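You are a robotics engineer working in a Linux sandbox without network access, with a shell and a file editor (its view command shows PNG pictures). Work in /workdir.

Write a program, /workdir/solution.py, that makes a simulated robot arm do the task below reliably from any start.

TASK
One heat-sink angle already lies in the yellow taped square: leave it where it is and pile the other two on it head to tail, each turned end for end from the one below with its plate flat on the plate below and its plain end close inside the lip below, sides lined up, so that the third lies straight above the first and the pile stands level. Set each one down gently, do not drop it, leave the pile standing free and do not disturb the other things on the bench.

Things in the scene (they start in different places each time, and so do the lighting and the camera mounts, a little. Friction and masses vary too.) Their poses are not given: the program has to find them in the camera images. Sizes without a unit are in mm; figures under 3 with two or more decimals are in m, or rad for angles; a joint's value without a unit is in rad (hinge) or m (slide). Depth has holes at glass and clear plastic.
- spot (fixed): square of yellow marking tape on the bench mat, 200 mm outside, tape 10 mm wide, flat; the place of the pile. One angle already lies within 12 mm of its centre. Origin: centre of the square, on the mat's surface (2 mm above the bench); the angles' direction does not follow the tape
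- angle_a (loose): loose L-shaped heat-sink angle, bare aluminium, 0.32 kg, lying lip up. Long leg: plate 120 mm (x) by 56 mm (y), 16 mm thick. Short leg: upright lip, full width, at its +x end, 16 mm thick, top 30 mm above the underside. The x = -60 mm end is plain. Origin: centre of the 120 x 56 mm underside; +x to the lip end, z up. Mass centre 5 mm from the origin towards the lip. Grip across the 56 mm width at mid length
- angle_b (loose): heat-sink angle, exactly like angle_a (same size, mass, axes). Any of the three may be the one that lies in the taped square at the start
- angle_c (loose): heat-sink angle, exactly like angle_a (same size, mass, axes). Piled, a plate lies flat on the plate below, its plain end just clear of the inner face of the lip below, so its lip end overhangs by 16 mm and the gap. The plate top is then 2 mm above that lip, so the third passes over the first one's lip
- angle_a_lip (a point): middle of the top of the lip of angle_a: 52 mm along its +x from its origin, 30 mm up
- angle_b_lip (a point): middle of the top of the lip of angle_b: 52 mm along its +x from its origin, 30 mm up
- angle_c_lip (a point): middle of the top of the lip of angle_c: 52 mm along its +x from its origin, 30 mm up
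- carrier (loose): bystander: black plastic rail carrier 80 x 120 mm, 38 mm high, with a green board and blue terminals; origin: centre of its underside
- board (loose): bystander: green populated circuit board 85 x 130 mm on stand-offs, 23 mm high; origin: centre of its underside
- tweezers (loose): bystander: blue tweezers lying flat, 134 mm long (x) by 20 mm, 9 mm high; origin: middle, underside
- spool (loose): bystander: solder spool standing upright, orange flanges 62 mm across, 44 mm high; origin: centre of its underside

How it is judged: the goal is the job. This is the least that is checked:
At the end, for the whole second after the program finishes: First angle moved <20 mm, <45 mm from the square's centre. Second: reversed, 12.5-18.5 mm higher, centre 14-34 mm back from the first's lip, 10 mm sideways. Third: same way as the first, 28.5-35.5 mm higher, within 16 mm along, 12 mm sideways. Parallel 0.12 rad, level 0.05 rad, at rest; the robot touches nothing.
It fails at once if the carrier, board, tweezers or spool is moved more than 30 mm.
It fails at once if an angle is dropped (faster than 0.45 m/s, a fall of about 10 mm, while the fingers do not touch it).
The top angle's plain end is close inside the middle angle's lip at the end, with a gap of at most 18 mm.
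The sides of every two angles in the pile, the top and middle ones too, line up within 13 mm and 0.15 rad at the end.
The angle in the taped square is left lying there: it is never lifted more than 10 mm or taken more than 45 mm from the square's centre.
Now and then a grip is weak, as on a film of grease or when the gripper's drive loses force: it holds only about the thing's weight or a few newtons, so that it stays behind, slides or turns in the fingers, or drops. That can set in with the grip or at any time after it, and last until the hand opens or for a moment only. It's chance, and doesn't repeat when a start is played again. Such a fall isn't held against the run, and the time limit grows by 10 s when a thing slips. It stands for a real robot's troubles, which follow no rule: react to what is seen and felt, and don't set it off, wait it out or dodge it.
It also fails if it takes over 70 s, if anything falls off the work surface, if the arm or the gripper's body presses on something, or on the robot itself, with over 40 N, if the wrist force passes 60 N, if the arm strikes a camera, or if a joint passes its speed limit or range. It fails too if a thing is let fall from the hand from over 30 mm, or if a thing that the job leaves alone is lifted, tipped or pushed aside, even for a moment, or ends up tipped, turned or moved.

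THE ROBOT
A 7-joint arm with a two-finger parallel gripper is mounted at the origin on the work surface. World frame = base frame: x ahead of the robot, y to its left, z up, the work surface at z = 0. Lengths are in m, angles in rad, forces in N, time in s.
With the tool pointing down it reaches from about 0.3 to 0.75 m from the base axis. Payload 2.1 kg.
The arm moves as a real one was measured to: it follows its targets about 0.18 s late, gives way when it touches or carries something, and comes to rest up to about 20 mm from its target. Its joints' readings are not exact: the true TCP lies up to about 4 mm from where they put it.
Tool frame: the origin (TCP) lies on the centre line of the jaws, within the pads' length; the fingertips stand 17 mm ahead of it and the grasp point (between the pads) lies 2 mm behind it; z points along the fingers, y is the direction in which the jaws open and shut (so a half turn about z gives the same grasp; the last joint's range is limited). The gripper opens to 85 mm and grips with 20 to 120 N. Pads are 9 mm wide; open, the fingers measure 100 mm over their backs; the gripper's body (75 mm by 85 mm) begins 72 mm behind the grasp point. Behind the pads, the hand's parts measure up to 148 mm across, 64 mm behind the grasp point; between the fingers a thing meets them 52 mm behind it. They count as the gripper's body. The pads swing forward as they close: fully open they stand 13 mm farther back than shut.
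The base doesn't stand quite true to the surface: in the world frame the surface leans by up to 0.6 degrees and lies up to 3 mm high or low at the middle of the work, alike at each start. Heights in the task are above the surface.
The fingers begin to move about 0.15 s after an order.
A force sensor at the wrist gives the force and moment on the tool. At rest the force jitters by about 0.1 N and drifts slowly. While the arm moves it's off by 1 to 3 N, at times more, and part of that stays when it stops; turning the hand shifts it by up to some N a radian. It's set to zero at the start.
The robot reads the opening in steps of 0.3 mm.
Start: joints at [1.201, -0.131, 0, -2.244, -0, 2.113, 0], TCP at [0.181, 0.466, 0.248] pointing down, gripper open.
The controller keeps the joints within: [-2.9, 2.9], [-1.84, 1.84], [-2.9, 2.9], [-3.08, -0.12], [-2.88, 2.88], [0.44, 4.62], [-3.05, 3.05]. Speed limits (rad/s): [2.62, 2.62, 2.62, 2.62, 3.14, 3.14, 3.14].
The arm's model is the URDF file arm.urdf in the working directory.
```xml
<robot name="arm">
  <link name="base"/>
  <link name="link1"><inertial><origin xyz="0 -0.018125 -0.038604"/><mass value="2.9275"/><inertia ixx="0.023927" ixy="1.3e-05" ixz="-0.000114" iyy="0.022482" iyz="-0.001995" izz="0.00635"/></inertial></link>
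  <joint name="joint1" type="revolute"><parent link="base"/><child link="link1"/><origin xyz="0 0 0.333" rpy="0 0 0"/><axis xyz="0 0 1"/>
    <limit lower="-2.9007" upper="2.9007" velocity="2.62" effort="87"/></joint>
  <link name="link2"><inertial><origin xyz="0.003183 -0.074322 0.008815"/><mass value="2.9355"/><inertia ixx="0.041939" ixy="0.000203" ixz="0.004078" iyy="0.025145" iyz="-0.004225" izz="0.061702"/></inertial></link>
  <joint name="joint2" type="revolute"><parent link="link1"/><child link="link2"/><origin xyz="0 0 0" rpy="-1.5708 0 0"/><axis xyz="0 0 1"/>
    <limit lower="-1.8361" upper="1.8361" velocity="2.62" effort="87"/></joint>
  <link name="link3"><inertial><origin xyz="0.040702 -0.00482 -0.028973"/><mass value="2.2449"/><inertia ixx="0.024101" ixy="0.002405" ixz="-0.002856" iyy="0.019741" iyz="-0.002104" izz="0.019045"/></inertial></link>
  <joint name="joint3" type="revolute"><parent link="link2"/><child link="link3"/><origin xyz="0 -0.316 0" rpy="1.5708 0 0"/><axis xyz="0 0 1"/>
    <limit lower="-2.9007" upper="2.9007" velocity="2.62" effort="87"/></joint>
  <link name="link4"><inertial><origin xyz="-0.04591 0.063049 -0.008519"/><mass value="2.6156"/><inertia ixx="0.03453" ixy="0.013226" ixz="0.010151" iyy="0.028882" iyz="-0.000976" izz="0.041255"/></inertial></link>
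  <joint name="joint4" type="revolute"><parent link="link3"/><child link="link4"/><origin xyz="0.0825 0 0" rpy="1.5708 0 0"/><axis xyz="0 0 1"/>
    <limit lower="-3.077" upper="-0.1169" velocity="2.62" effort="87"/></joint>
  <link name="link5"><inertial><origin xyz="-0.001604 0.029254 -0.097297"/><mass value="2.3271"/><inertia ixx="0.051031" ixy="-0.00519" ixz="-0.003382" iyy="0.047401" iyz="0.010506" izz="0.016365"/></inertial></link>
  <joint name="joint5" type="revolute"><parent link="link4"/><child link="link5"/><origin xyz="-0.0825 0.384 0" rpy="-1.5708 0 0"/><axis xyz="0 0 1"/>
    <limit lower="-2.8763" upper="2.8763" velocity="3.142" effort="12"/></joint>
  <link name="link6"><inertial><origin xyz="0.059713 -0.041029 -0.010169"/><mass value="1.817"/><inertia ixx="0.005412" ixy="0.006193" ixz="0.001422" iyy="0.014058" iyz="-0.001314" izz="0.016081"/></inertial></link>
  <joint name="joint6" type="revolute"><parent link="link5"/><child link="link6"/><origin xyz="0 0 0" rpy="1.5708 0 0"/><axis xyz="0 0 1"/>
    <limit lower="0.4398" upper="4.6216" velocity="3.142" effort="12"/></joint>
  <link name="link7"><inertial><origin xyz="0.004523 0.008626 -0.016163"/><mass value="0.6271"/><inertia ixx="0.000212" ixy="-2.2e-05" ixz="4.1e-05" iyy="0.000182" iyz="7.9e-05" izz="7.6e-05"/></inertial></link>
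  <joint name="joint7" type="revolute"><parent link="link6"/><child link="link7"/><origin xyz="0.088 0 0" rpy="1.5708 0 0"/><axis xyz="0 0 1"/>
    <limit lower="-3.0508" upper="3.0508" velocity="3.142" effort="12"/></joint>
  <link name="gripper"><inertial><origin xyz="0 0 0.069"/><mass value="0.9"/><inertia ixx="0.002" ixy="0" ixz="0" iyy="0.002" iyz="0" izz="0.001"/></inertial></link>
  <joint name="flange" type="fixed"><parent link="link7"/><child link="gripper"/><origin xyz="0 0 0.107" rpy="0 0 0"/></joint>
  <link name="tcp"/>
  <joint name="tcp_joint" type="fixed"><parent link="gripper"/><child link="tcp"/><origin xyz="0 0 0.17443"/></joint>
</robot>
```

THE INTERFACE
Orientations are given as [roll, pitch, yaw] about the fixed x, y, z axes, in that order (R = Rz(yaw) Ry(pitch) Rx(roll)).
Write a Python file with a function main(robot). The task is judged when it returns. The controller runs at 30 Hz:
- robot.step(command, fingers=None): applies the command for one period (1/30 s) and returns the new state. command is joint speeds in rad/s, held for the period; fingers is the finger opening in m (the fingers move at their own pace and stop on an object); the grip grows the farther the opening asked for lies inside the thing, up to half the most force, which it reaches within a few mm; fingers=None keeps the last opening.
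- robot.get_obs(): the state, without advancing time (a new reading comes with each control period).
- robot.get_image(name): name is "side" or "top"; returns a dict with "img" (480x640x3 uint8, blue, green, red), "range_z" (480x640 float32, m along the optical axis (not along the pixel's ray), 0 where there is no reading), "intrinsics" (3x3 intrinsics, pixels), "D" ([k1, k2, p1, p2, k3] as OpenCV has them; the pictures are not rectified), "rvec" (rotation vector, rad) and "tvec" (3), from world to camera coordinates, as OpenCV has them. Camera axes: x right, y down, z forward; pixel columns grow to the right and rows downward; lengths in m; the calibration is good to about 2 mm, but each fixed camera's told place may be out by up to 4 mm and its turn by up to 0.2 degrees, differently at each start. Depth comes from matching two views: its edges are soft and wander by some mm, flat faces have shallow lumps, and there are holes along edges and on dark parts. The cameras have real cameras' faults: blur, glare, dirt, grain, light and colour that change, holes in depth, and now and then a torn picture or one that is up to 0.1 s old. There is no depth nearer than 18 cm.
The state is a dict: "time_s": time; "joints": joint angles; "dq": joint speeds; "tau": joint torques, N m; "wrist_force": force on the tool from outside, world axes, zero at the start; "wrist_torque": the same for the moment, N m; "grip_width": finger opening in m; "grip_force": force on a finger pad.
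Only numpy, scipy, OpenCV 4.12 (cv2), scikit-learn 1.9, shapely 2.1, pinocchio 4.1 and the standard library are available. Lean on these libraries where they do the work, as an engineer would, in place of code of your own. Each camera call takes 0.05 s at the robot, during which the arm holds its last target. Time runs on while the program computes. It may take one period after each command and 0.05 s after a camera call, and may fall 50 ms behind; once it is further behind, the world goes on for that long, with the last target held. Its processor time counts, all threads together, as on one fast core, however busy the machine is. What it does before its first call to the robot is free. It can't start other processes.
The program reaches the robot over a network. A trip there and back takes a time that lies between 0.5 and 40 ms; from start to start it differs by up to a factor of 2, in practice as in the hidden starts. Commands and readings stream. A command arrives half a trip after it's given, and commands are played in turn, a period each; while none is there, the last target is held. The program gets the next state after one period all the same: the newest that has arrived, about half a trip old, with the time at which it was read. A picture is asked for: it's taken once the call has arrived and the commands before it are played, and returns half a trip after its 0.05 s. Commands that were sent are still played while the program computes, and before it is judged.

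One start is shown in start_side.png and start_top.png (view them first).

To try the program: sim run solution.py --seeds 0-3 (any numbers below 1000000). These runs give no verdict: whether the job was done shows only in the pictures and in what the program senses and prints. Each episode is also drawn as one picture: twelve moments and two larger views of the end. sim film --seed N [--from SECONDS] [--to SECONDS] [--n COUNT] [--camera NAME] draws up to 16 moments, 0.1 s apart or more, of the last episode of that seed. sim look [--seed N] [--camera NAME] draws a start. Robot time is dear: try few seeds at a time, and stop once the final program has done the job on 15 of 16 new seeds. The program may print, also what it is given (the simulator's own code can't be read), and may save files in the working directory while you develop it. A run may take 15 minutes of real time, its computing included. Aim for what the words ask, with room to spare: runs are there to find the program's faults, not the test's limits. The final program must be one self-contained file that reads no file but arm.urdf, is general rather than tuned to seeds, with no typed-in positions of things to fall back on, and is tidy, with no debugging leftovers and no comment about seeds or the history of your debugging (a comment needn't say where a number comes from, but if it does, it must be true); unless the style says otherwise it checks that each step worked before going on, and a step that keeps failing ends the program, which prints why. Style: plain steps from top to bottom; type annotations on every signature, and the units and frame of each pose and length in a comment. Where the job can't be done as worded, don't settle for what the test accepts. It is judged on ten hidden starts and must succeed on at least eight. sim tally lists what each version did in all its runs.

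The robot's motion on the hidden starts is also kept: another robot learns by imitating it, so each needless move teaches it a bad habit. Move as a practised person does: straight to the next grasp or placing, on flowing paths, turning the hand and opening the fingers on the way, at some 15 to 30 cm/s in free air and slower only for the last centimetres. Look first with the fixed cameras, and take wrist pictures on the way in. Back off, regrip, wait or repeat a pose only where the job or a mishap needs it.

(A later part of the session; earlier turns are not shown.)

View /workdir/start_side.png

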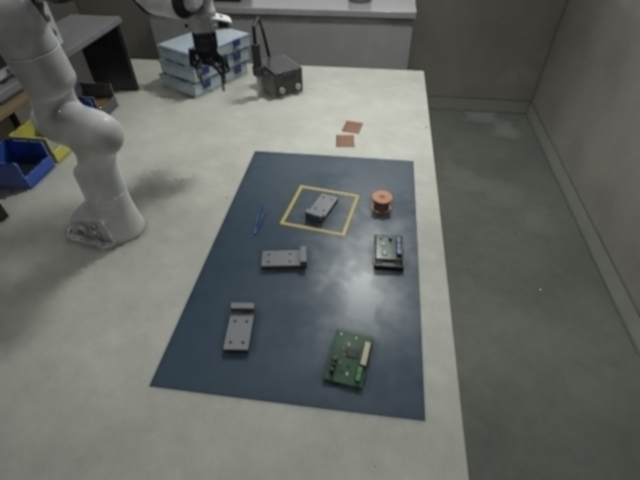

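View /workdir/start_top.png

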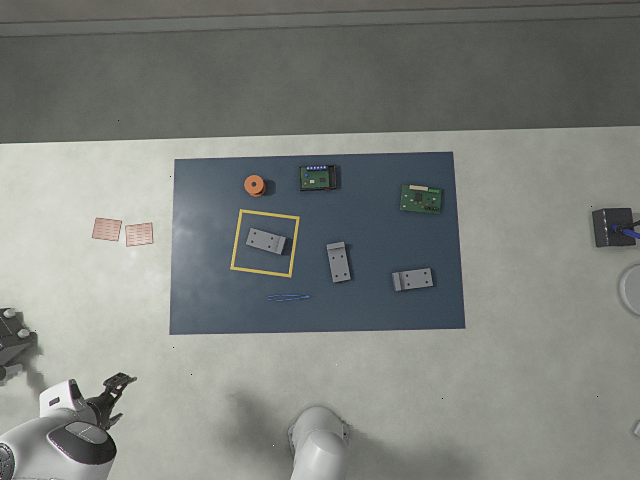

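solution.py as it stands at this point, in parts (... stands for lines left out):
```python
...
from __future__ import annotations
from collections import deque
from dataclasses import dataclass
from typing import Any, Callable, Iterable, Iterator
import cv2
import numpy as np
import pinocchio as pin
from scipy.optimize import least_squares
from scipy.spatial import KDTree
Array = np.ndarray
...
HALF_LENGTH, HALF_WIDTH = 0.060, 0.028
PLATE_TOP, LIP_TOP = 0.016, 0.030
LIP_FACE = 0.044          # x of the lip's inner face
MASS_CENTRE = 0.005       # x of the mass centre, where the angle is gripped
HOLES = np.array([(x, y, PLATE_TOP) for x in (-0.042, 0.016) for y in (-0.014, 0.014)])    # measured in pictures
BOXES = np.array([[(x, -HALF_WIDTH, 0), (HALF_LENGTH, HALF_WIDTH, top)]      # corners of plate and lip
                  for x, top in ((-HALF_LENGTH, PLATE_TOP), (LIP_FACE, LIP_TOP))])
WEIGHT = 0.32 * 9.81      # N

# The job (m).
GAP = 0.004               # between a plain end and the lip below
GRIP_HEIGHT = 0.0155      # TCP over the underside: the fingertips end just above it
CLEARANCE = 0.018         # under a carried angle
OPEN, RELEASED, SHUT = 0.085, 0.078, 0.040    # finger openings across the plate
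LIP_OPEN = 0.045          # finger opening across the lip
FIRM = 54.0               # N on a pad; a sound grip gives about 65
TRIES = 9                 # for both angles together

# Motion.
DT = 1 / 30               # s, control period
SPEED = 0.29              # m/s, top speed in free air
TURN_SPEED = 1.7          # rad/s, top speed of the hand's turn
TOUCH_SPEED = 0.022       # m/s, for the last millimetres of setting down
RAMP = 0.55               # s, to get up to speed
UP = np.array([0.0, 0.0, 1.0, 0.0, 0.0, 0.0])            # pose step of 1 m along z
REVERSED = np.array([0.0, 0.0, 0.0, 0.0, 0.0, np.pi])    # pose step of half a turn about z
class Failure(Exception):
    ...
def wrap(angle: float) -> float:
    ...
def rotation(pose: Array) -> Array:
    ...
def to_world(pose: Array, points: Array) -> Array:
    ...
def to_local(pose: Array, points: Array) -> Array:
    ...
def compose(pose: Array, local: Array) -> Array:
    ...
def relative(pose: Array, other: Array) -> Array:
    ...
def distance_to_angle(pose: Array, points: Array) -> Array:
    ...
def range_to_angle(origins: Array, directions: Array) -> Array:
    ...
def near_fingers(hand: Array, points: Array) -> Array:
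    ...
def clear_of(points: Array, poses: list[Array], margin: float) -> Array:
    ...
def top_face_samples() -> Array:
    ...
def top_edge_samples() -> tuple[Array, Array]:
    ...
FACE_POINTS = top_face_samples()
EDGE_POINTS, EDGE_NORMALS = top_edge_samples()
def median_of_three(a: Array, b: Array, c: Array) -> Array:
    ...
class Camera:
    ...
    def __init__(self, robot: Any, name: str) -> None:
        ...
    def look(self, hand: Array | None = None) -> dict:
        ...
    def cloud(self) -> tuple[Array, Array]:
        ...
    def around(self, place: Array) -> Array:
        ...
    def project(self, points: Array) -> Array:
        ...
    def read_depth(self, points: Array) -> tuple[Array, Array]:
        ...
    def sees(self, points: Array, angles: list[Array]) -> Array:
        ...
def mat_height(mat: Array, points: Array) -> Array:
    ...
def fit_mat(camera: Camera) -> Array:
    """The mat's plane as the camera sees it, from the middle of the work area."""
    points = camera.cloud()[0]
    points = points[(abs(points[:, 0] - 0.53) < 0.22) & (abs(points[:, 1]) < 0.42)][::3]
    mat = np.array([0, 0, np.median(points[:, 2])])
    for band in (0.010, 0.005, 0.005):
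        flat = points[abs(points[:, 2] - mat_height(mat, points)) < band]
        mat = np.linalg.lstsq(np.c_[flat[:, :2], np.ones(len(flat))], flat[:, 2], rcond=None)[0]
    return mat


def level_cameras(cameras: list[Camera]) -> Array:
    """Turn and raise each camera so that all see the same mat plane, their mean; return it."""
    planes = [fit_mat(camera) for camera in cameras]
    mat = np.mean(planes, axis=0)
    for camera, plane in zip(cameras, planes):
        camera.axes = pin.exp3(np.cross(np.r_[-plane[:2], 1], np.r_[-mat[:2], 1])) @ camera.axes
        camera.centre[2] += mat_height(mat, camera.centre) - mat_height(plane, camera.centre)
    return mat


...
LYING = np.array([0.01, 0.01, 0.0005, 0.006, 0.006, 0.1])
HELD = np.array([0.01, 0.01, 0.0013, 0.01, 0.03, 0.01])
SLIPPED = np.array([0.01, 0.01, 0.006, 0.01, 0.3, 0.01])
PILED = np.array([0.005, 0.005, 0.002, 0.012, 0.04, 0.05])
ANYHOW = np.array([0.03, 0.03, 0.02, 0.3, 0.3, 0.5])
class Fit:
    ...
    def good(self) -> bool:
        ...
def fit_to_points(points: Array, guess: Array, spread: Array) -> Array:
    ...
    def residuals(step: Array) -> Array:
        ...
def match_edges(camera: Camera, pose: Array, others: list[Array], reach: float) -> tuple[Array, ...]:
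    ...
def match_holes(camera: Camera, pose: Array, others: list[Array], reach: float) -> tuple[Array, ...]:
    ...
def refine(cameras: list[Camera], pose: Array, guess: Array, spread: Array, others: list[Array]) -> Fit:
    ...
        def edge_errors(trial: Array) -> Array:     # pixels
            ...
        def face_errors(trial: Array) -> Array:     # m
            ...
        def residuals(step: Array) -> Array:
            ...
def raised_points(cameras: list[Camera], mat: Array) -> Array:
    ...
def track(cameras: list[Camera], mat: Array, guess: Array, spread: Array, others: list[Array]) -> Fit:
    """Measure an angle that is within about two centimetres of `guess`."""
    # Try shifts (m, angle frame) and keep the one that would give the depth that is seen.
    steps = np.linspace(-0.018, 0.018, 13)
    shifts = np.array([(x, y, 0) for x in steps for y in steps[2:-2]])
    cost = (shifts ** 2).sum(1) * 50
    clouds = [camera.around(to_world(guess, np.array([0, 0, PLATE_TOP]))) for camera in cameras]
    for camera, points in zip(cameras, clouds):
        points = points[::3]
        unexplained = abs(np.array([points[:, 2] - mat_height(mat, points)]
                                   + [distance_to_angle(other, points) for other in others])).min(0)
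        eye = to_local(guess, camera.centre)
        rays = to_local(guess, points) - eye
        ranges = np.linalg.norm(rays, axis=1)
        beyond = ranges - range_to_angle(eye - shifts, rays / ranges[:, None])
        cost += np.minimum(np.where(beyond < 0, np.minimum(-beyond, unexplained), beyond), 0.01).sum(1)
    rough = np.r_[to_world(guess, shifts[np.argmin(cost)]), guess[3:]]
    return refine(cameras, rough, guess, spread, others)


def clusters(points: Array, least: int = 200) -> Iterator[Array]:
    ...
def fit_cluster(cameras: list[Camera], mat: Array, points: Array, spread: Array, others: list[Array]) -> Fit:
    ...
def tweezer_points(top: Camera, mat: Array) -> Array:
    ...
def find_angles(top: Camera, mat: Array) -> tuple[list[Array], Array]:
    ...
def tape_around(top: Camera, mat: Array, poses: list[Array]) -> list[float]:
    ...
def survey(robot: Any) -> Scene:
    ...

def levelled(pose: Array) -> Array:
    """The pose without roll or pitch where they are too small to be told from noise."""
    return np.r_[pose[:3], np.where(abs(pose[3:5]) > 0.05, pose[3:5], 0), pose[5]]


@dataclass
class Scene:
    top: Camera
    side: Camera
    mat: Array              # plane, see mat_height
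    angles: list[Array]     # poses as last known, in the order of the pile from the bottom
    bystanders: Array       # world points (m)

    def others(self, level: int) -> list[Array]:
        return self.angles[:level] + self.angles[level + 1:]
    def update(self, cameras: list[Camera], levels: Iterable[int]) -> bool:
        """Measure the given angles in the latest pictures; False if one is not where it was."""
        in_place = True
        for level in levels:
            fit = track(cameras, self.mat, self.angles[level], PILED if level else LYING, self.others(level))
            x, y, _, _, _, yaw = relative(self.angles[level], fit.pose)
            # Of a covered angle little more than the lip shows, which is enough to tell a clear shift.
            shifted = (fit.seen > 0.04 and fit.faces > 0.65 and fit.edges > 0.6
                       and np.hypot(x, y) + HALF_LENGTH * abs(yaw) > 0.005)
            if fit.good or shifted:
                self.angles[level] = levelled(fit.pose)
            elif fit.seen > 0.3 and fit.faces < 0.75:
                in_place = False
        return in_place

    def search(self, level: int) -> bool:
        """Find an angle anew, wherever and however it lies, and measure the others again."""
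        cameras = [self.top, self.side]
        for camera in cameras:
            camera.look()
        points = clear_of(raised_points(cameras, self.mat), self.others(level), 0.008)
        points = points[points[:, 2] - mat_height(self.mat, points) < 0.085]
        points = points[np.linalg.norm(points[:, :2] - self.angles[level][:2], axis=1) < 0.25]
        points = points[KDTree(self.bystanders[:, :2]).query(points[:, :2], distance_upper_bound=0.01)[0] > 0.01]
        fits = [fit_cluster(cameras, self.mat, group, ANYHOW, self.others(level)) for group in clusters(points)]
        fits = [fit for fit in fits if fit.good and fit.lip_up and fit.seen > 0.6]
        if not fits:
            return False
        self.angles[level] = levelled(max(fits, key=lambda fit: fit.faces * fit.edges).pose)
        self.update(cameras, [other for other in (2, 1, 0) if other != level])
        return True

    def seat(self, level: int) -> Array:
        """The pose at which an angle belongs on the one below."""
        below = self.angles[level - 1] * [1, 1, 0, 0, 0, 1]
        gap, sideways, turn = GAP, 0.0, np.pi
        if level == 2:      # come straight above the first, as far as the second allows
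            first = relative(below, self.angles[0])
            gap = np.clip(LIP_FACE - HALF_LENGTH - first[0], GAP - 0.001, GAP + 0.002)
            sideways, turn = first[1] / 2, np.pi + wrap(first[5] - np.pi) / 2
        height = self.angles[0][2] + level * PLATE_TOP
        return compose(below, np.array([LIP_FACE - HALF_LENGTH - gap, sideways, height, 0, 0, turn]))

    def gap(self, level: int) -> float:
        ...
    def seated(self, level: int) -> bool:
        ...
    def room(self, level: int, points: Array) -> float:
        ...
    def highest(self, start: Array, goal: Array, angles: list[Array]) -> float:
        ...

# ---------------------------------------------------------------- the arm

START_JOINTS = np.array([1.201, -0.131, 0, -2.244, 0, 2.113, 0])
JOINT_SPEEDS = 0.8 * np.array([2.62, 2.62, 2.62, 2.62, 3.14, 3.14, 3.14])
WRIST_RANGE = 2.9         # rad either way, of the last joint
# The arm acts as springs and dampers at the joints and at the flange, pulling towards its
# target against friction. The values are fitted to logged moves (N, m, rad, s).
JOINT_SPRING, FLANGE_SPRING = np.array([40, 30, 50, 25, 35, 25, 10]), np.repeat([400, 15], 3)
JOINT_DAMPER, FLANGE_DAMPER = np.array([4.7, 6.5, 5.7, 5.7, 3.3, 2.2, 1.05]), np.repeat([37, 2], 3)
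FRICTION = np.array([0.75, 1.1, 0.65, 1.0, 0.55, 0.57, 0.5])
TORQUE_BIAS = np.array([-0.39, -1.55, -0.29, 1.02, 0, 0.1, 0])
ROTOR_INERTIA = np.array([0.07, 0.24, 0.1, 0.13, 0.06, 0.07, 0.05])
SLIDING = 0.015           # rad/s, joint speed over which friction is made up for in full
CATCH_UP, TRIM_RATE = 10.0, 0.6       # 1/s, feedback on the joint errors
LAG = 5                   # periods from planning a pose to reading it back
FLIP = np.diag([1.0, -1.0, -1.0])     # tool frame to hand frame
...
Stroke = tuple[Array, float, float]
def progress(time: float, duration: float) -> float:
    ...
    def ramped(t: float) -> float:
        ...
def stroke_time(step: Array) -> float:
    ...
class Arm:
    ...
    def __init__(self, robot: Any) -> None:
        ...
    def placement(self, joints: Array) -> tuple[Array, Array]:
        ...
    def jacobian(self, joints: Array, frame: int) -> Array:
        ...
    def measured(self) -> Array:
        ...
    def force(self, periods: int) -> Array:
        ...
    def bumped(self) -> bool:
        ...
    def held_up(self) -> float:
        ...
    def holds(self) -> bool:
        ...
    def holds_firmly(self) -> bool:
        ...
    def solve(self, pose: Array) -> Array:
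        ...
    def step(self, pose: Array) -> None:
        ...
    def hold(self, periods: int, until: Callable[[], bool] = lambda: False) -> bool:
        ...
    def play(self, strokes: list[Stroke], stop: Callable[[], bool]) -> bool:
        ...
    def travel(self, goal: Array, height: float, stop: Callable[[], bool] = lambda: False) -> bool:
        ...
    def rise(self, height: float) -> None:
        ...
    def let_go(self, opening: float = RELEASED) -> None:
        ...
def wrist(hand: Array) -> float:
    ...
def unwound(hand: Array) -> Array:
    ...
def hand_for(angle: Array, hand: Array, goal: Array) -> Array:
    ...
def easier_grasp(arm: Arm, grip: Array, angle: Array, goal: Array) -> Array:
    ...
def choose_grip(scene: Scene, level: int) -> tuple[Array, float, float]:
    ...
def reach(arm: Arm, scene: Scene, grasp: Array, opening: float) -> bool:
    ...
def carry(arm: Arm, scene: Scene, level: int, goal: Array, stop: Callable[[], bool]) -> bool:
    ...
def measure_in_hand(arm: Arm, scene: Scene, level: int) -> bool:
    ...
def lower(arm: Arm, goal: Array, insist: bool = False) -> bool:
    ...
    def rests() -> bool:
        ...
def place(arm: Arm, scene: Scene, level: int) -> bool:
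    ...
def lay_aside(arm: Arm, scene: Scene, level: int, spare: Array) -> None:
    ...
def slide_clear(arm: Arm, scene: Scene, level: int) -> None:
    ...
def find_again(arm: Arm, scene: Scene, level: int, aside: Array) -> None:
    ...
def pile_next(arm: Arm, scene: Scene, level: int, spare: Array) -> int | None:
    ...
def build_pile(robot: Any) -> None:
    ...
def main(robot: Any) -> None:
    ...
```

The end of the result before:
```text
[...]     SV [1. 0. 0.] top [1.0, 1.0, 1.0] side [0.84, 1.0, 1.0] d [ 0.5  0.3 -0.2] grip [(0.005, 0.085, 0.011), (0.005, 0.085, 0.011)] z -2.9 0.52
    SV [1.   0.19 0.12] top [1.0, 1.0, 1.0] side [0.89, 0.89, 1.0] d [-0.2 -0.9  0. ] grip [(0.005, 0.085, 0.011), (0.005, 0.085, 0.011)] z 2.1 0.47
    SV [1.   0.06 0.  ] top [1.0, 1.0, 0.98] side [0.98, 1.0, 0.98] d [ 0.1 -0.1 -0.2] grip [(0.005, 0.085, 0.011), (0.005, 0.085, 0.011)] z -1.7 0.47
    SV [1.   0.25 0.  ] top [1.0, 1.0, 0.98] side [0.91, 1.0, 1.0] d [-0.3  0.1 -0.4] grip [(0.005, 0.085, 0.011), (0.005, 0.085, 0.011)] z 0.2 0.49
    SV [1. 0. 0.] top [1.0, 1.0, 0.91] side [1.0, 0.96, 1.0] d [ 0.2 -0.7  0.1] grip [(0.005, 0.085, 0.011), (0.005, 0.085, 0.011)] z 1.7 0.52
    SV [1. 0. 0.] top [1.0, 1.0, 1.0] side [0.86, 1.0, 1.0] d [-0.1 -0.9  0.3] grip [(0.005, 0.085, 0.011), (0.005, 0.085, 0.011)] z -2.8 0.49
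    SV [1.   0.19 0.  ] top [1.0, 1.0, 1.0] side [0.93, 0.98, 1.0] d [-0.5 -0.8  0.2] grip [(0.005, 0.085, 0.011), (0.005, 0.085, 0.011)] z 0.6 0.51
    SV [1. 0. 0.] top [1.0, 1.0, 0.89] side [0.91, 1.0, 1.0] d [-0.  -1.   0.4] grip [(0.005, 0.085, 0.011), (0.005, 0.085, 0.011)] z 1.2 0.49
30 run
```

```bash
cd /workdir; python - <<'E'
s=open('solution.py').read()
def rep(a,b):
    global s
    assert s.count(a)==1,(s.count(a),a)
    s=s.replace(a,b)
rep('''    """Turn and raise each camera so that all see the same mat plane, their mean; return it."""
    planes = [fit_mat(camera) for camera in cameras]
    mat = np.mean(planes, axis=0)
''','''    """Turn and raise each camera so that all see the same mat plane; return that plane."""
    planes = [fit_mat(camera) for camera in cameras]
    mat = np.mean(planes, axis=0)
    # The cameras' heights are about as uncertain as the bench's, so meet the nominal height halfway.
    mat[2] += (MAT_THICKNESS - mat_height(mat, WORK_MIDDLE)) / 2
''')
rep("points[(abs(points[:, 0] - 0.53) < 0.22) & (abs(points[:, 1]) < 0.42)][::3]","points[(abs(points[:, :2] - WORK_MIDDLE) < [0.22, 0.42]).all(1)][::3]")
rep("# The job (m).\n","# The job (m).\nMAT_THICKNESS = 0.002\nWORK_MIDDLE = np.array([0.525, 0.0])          # world x, y: the middle of the arm's reach, straight ahead\n")
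rep("GRIP_HEIGHT = 0.0155 ","GRIP_HEIGHT = 0.015  ")
rep("The values are fitted to logged moves (N, m, rad, s).","These values roughly match its logged moves (N, m, rad, s).")
rep('''    clouds = [camera.around(to_world(guess, np.array([0, 0, PLATE_TOP]))) for camera in cameras]
    for camera, points in zip(cameras, clouds):
        points = points[::3]
''','''    for camera in cameras:
        points = camera.around(to_world(guess, np.array([0, 0, PLATE_TOP])))[::3]
''')
rep('''class Scene:
''','''class Scene:
    """What is known about the bench. An angle's level is its place in the pile: 0, 1 or 2."""
''')
rep("x, y, _, _, _, yaw = relative(self.angles[level], fit.pose)","x, y, _, _, _, yaw = relative(self.angles[level], fit.pose)      # angle frame")
rep("first = relative(below, self.angles[0])","first = relative(below, self.angles[0])      # frame of the second angle")
open('solution.py','w').write(s)
E
cat solution.py dbg_tail.py > dbg.py; sim run dbg.py --seeds 218,222 | grep -v drawn
```

```text
seed 218: ran (21.47 s, 0.38 s of it while the program computed)
  peaks (forces smoothed over 0.04 s; joint_speed as a share of its limit): {'wrist_N': 8.75, 'joint_speed': 0.7}
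  printed:
     0.59 survey [591.6 207.6 3.3 -1578.6] [589.1 -55.0 5.2 -67.1] [489.1 -247.4 6.6 1373.3]
     3.86 reach True err [-0.4 -0.4 0.1] grip 85.1 0
     6.39 carry True err [-0.1 0.2 -0.5] grip 52.6 66
     6.58    track ['side'] [3.1 4.6 -0.5 2.1 -7.9 1.0] 0.93 0.98 0.93
     7.78 lower True [0.5 0.2 -0.7 0.3 0.1 0.8]
    11.04 reach True err [-1.0 -0.3 0.8] grip 85.1 0
    11.42    track ['top'] [0.2 -0.6 0.2 -0.8 15.2 -0.2] 1.00 0.98 0.98
    11.49    track ['top'] [-0.0 1.1 -0.0 0.1 0.1 -1.5] 0.06 0.92 1.00
    14.43 carry True err [0.1 0.2 -0.6] grip 52.3 66
    14.61    track ['side'] [-0.5 -4.2 -1.0 -3.2 14.1 3.0] 0.87 0.87 0.93
    15.78 lower True [-0.7 -0.2 0.4 -0.1 -0.1 -2.9]
    17.12    track ['side'] [-0.9 0.4 -0.5 -0.3 -9.9 1.9] 0.94 0.92 0.77
    the pile stands, with gaps of 4.2 and 3.4 mm
    17.12 END
    20.11    track ['top'] [0.1 0.3 0.7 2.0 -18.1 -10.2] 1.00 0.99 0.93
    RESULT gap1 4.2 y 0.6 yaw -0 | gap2 3.4 y -0.5 yaw -8 | 3on1 [-0.8 1.1 32.3 2.0 -18.1 -8.4]
seed 222: ran (21.68 s, 0.53 s of it while the program computed)
  peaks (forces smoothed over 0.04 s; joint_speed as a share of its limit): {'wrist_N': 9.61, 'joint_speed': 0.71}
  printed:
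     0.68 survey [543.6 216.5 -2.3 1779.9] [570.4 -51.9 0.2 77.8] [490.4 -303.9 2.4 -1855.2]
     3.91 reach True err [-0.6 -0.3 0.1] grip 85.1 0
     6.28 carry True err [0.1 0.4 0.0] grip 53.1 65
     6.44    track ['side'] [4.5 -3.7 0.1 -0.4 -0.8 1.5] 0.80 0.92 0.91
     7.58 lower True [0.2 0.1 1.4 0.4 0.1 -0.3]
    10.91 reach True err [-0.9 -0.4 0.4] grip 85.1 0
    11.28    track ['top'] [-0.3 -0.3 0.6 1.5 -4.7 -4.3] 1.00 0.99 0.98
    11.36    track ['top'] [0.9 0.0 -0.0 0.0 0.4 1.9] 0.06 0.92 1.00
    14.69 carry True err [-0.1 0.4 -0.4] grip 52.8 67
    14.92    track ['side'] [-0.1 4.0 -0.6 1.8 -8.5 2.0] 0.93 0.98 1.00
    16.12 lower True [0.9 -0.7 1.3 -1.3 -0.2 3.5]
    17.46    track ['side'] [2.9 -1.3 -0.3 3.0 19.7 -2.7] 1.00 0.99 0.98
    the pile stands, with gaps of 3.7 and 6.5 mm
    17.46 END
    20.38    track ['top'] [-0.5 0.5 0.8 -0.1 10.7 2.4] 1.00 0.99 1.00
    RESULT gap1 3.7 y 0.3 yaw -4 | gap2 6.0 y 1.0 yaw 2 | 3on1 [2.3 -0.7 32.5 -0.1 10.7 -2.4]
2 run
```

```bash
cd /workdir; sim run solution.py --seeds 1000-1007; sim run solution.py --seeds 1008-1015
```

```text
seed 1000: ran (18.04 s, 0.29 s of it while the program computed)
  peaks (forces smoothed over 0.04 s; joint_speed as a share of its limit): {'wrist_N': 9.84, 'joint_speed': 0.7}
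  printed:
    the pile stands, with gaps of 2.6 and 4.3 mm
seed 1001: ran (18.1 s, 0.23 s of it while the program computed)
  peaks (forces smoothed over 0.04 s; joint_speed as a share of its limit): {'wrist_N': 9.02, 'joint_speed': 0.66}
  printed:
    the pile stands, with gaps of 2.8 and 4.6 mm
seed 1002: ran (21.07 s, 0.23 s of it while the program computed)
  peaks (forces smoothed over 0.04 s; joint_speed as a share of its limit): {'wrist_N': 8.87, 'joint_speed': 0.47}
  printed:
    angle 2 slips as it is lifted; gripping anew
    the pile stands, with gaps of 2.6 and 4.2 mm
seed 1003: ran (18.01 s, 0.33 s of it while the program computed)
  peaks (forces smoothed over 0.04 s; joint_speed as a share of its limit): {'wrist_N': 9.23, 'joint_speed': 0.27}
  printed:
    the pile stands, with gaps of 3.6 and 5.1 mm
seed 1004: ran (18.32 s, 0.23 s of it while the program computed)
  peaks (forces smoothed over 0.04 s; joint_speed as a share of its limit): {'wrist_N': 9.03, 'joint_speed': 0.65}
  printed:
    the pile stands, with gaps of 3.4 and 3.5 mm
seed 1005: ran (18.69 s, 0.19 s of it while the program computed)
  peaks (forces smoothed over 0.04 s; joint_speed as a share of its limit): {'wrist_N': 8.91, 'joint_speed': 0.47}
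  printed:
    the pile stands, with gaps of 3.2 and 4.8 mm
seed 1006: ran (18.44 s, 0.22 s of it while the program computed)
  peaks (forces smoothed over 0.04 s; joint_speed as a share of its limit): {'wrist_N': 8.91, 'joint_speed': 0.38}
  printed:
    the pile stands, with gaps of 4.2 and 6.5 mm
seed 1007: ran (18.63 s, 0.22 s of it while the program computed)
  peaks (forces smoothed over 0.04 s; joint_speed as a share of its limit): {'wrist_N': 9.05, 'joint_speed': 0.68}
  printed:
    the pile stands, with gaps of 3.8 and 5.4 mm
seed 1000 drawn, picture: /workdir/pics/film_87_1000.png
seed 1001 drawn, picture: /workdir/pics/film_87_1001.png
seed 1002 drawn, picture: /workdir/pics/film_87_1002.png
seed 1003 drawn, picture: /workdir/pics/film_87_1003.png
seed 1004 drawn, picture: /workdir/pics/film_87_1004.png
seed 1005 drawn, picture: /workdir/pics/film_87_1005.png
seed 1006 drawn, picture: /workdir/pics/film_87_1006.png
seed 1007 drawn, picture: /workdir/pics/film_87_1007.png
8 run
seed 1008: ran (18.32 s, 0.25 s of it while the program computed)
  peaks (forces smoothed over 0.04 s; joint_speed as a share of its limit): {'wrist_N': 10.32, 'joint_speed': 0.57}
  printed:
    the pile stands, with gaps of 3.7 and 4.2 mm
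seed 1009: ran (18.05 s, 0.17 s of it while the program computed)
  peaks (forces smoothed over 0.04 s; joint_speed as a share of its limit): {'wrist_N': 9.83, 'joint_speed': 0.39}
  printed:
    the pile stands, with gaps of 4.8 and 5.9 mm
seed 1010: ran (18.18 s, 0.36 s of it while the program computed)
  peaks (forces smoothed over 0.04 s; joint_speed as a share of its limit): {'wrist_N': 9.82, 'joint_speed': 0.7}
  printed:
    the pile stands, with gaps of 5.8 and 4.7 mm
seed 1011: ran (18.38 s, 0.27 s of it while the program computed)
  peaks (forces smoothed over 0.04 s; joint_speed as a share of its limit): {'wrist_N': 8.12, 'joint_speed': 0.41}
  printed:
    the pile stands, with gaps of 4.1 and 4.5 mm
seed 1012: ran (29.1 s, 0.41 s of it while the program computed)
  peaks (forces smoothed over 0.04 s; joint_speed as a share of its limit): {'wrist_N': 8.62, 'joint_speed': 0.59}
  printed:
    angle 2 lies badly; going back to it
    the pile stands, with gaps of 3.5 and 6.3 mm
seed 1013: ran (17.77 s, 0.27 s of it while the program computed)
  peaks (forces smoothed over 0.04 s; joint_speed as a share of its limit): {'wrist_N': 9.15, 'joint_speed': 0.63}
  printed:
    the pile stands, with gaps of 3.6 and 4.8 mm
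seed 1014: ran (18.13 s, 0.33 s of it while the program computed)
  peaks (forces smoothed over 0.04 s; joint_speed as a share of its limit): {'wrist_N': 10.26, 'joint_speed': 0.27}
  printed:
    the pile stands, with gaps of 3.4 and 5.1 mm
seed 1015: ran (17.84 s, 0.23 s of it while the program computed)
  peaks (forces smoothed over 0.04 s; joint_speed as a share of its limit): {'wrist_N': 9.57, 'joint_speed': 0.26}
  printed:
    the pile stands, with gaps of 1.5 and 5.2 mm
seed 1008 drawn, picture: /workdir/pics/film_95_1008.png
seed 1009 drawn, picture: /workdir/pics/film_95_1009.png
seed 1010 drawn, picture: /workdir/pics/film_95_1010.png
seed 1011 drawn, picture: /workdir/pics/film_95_1011.png
seed 1012 drawn, picture: /workdir/pics/film_95_1012.png
seed 1013 drawn, picture: /workdir/pics/film_95_1013.png
seed 1014 drawn, picture: /workdir/pics/film_95_1014.png
seed 1015 drawn, picture: /workdir/pics/film_95_1015.png
8 run
```

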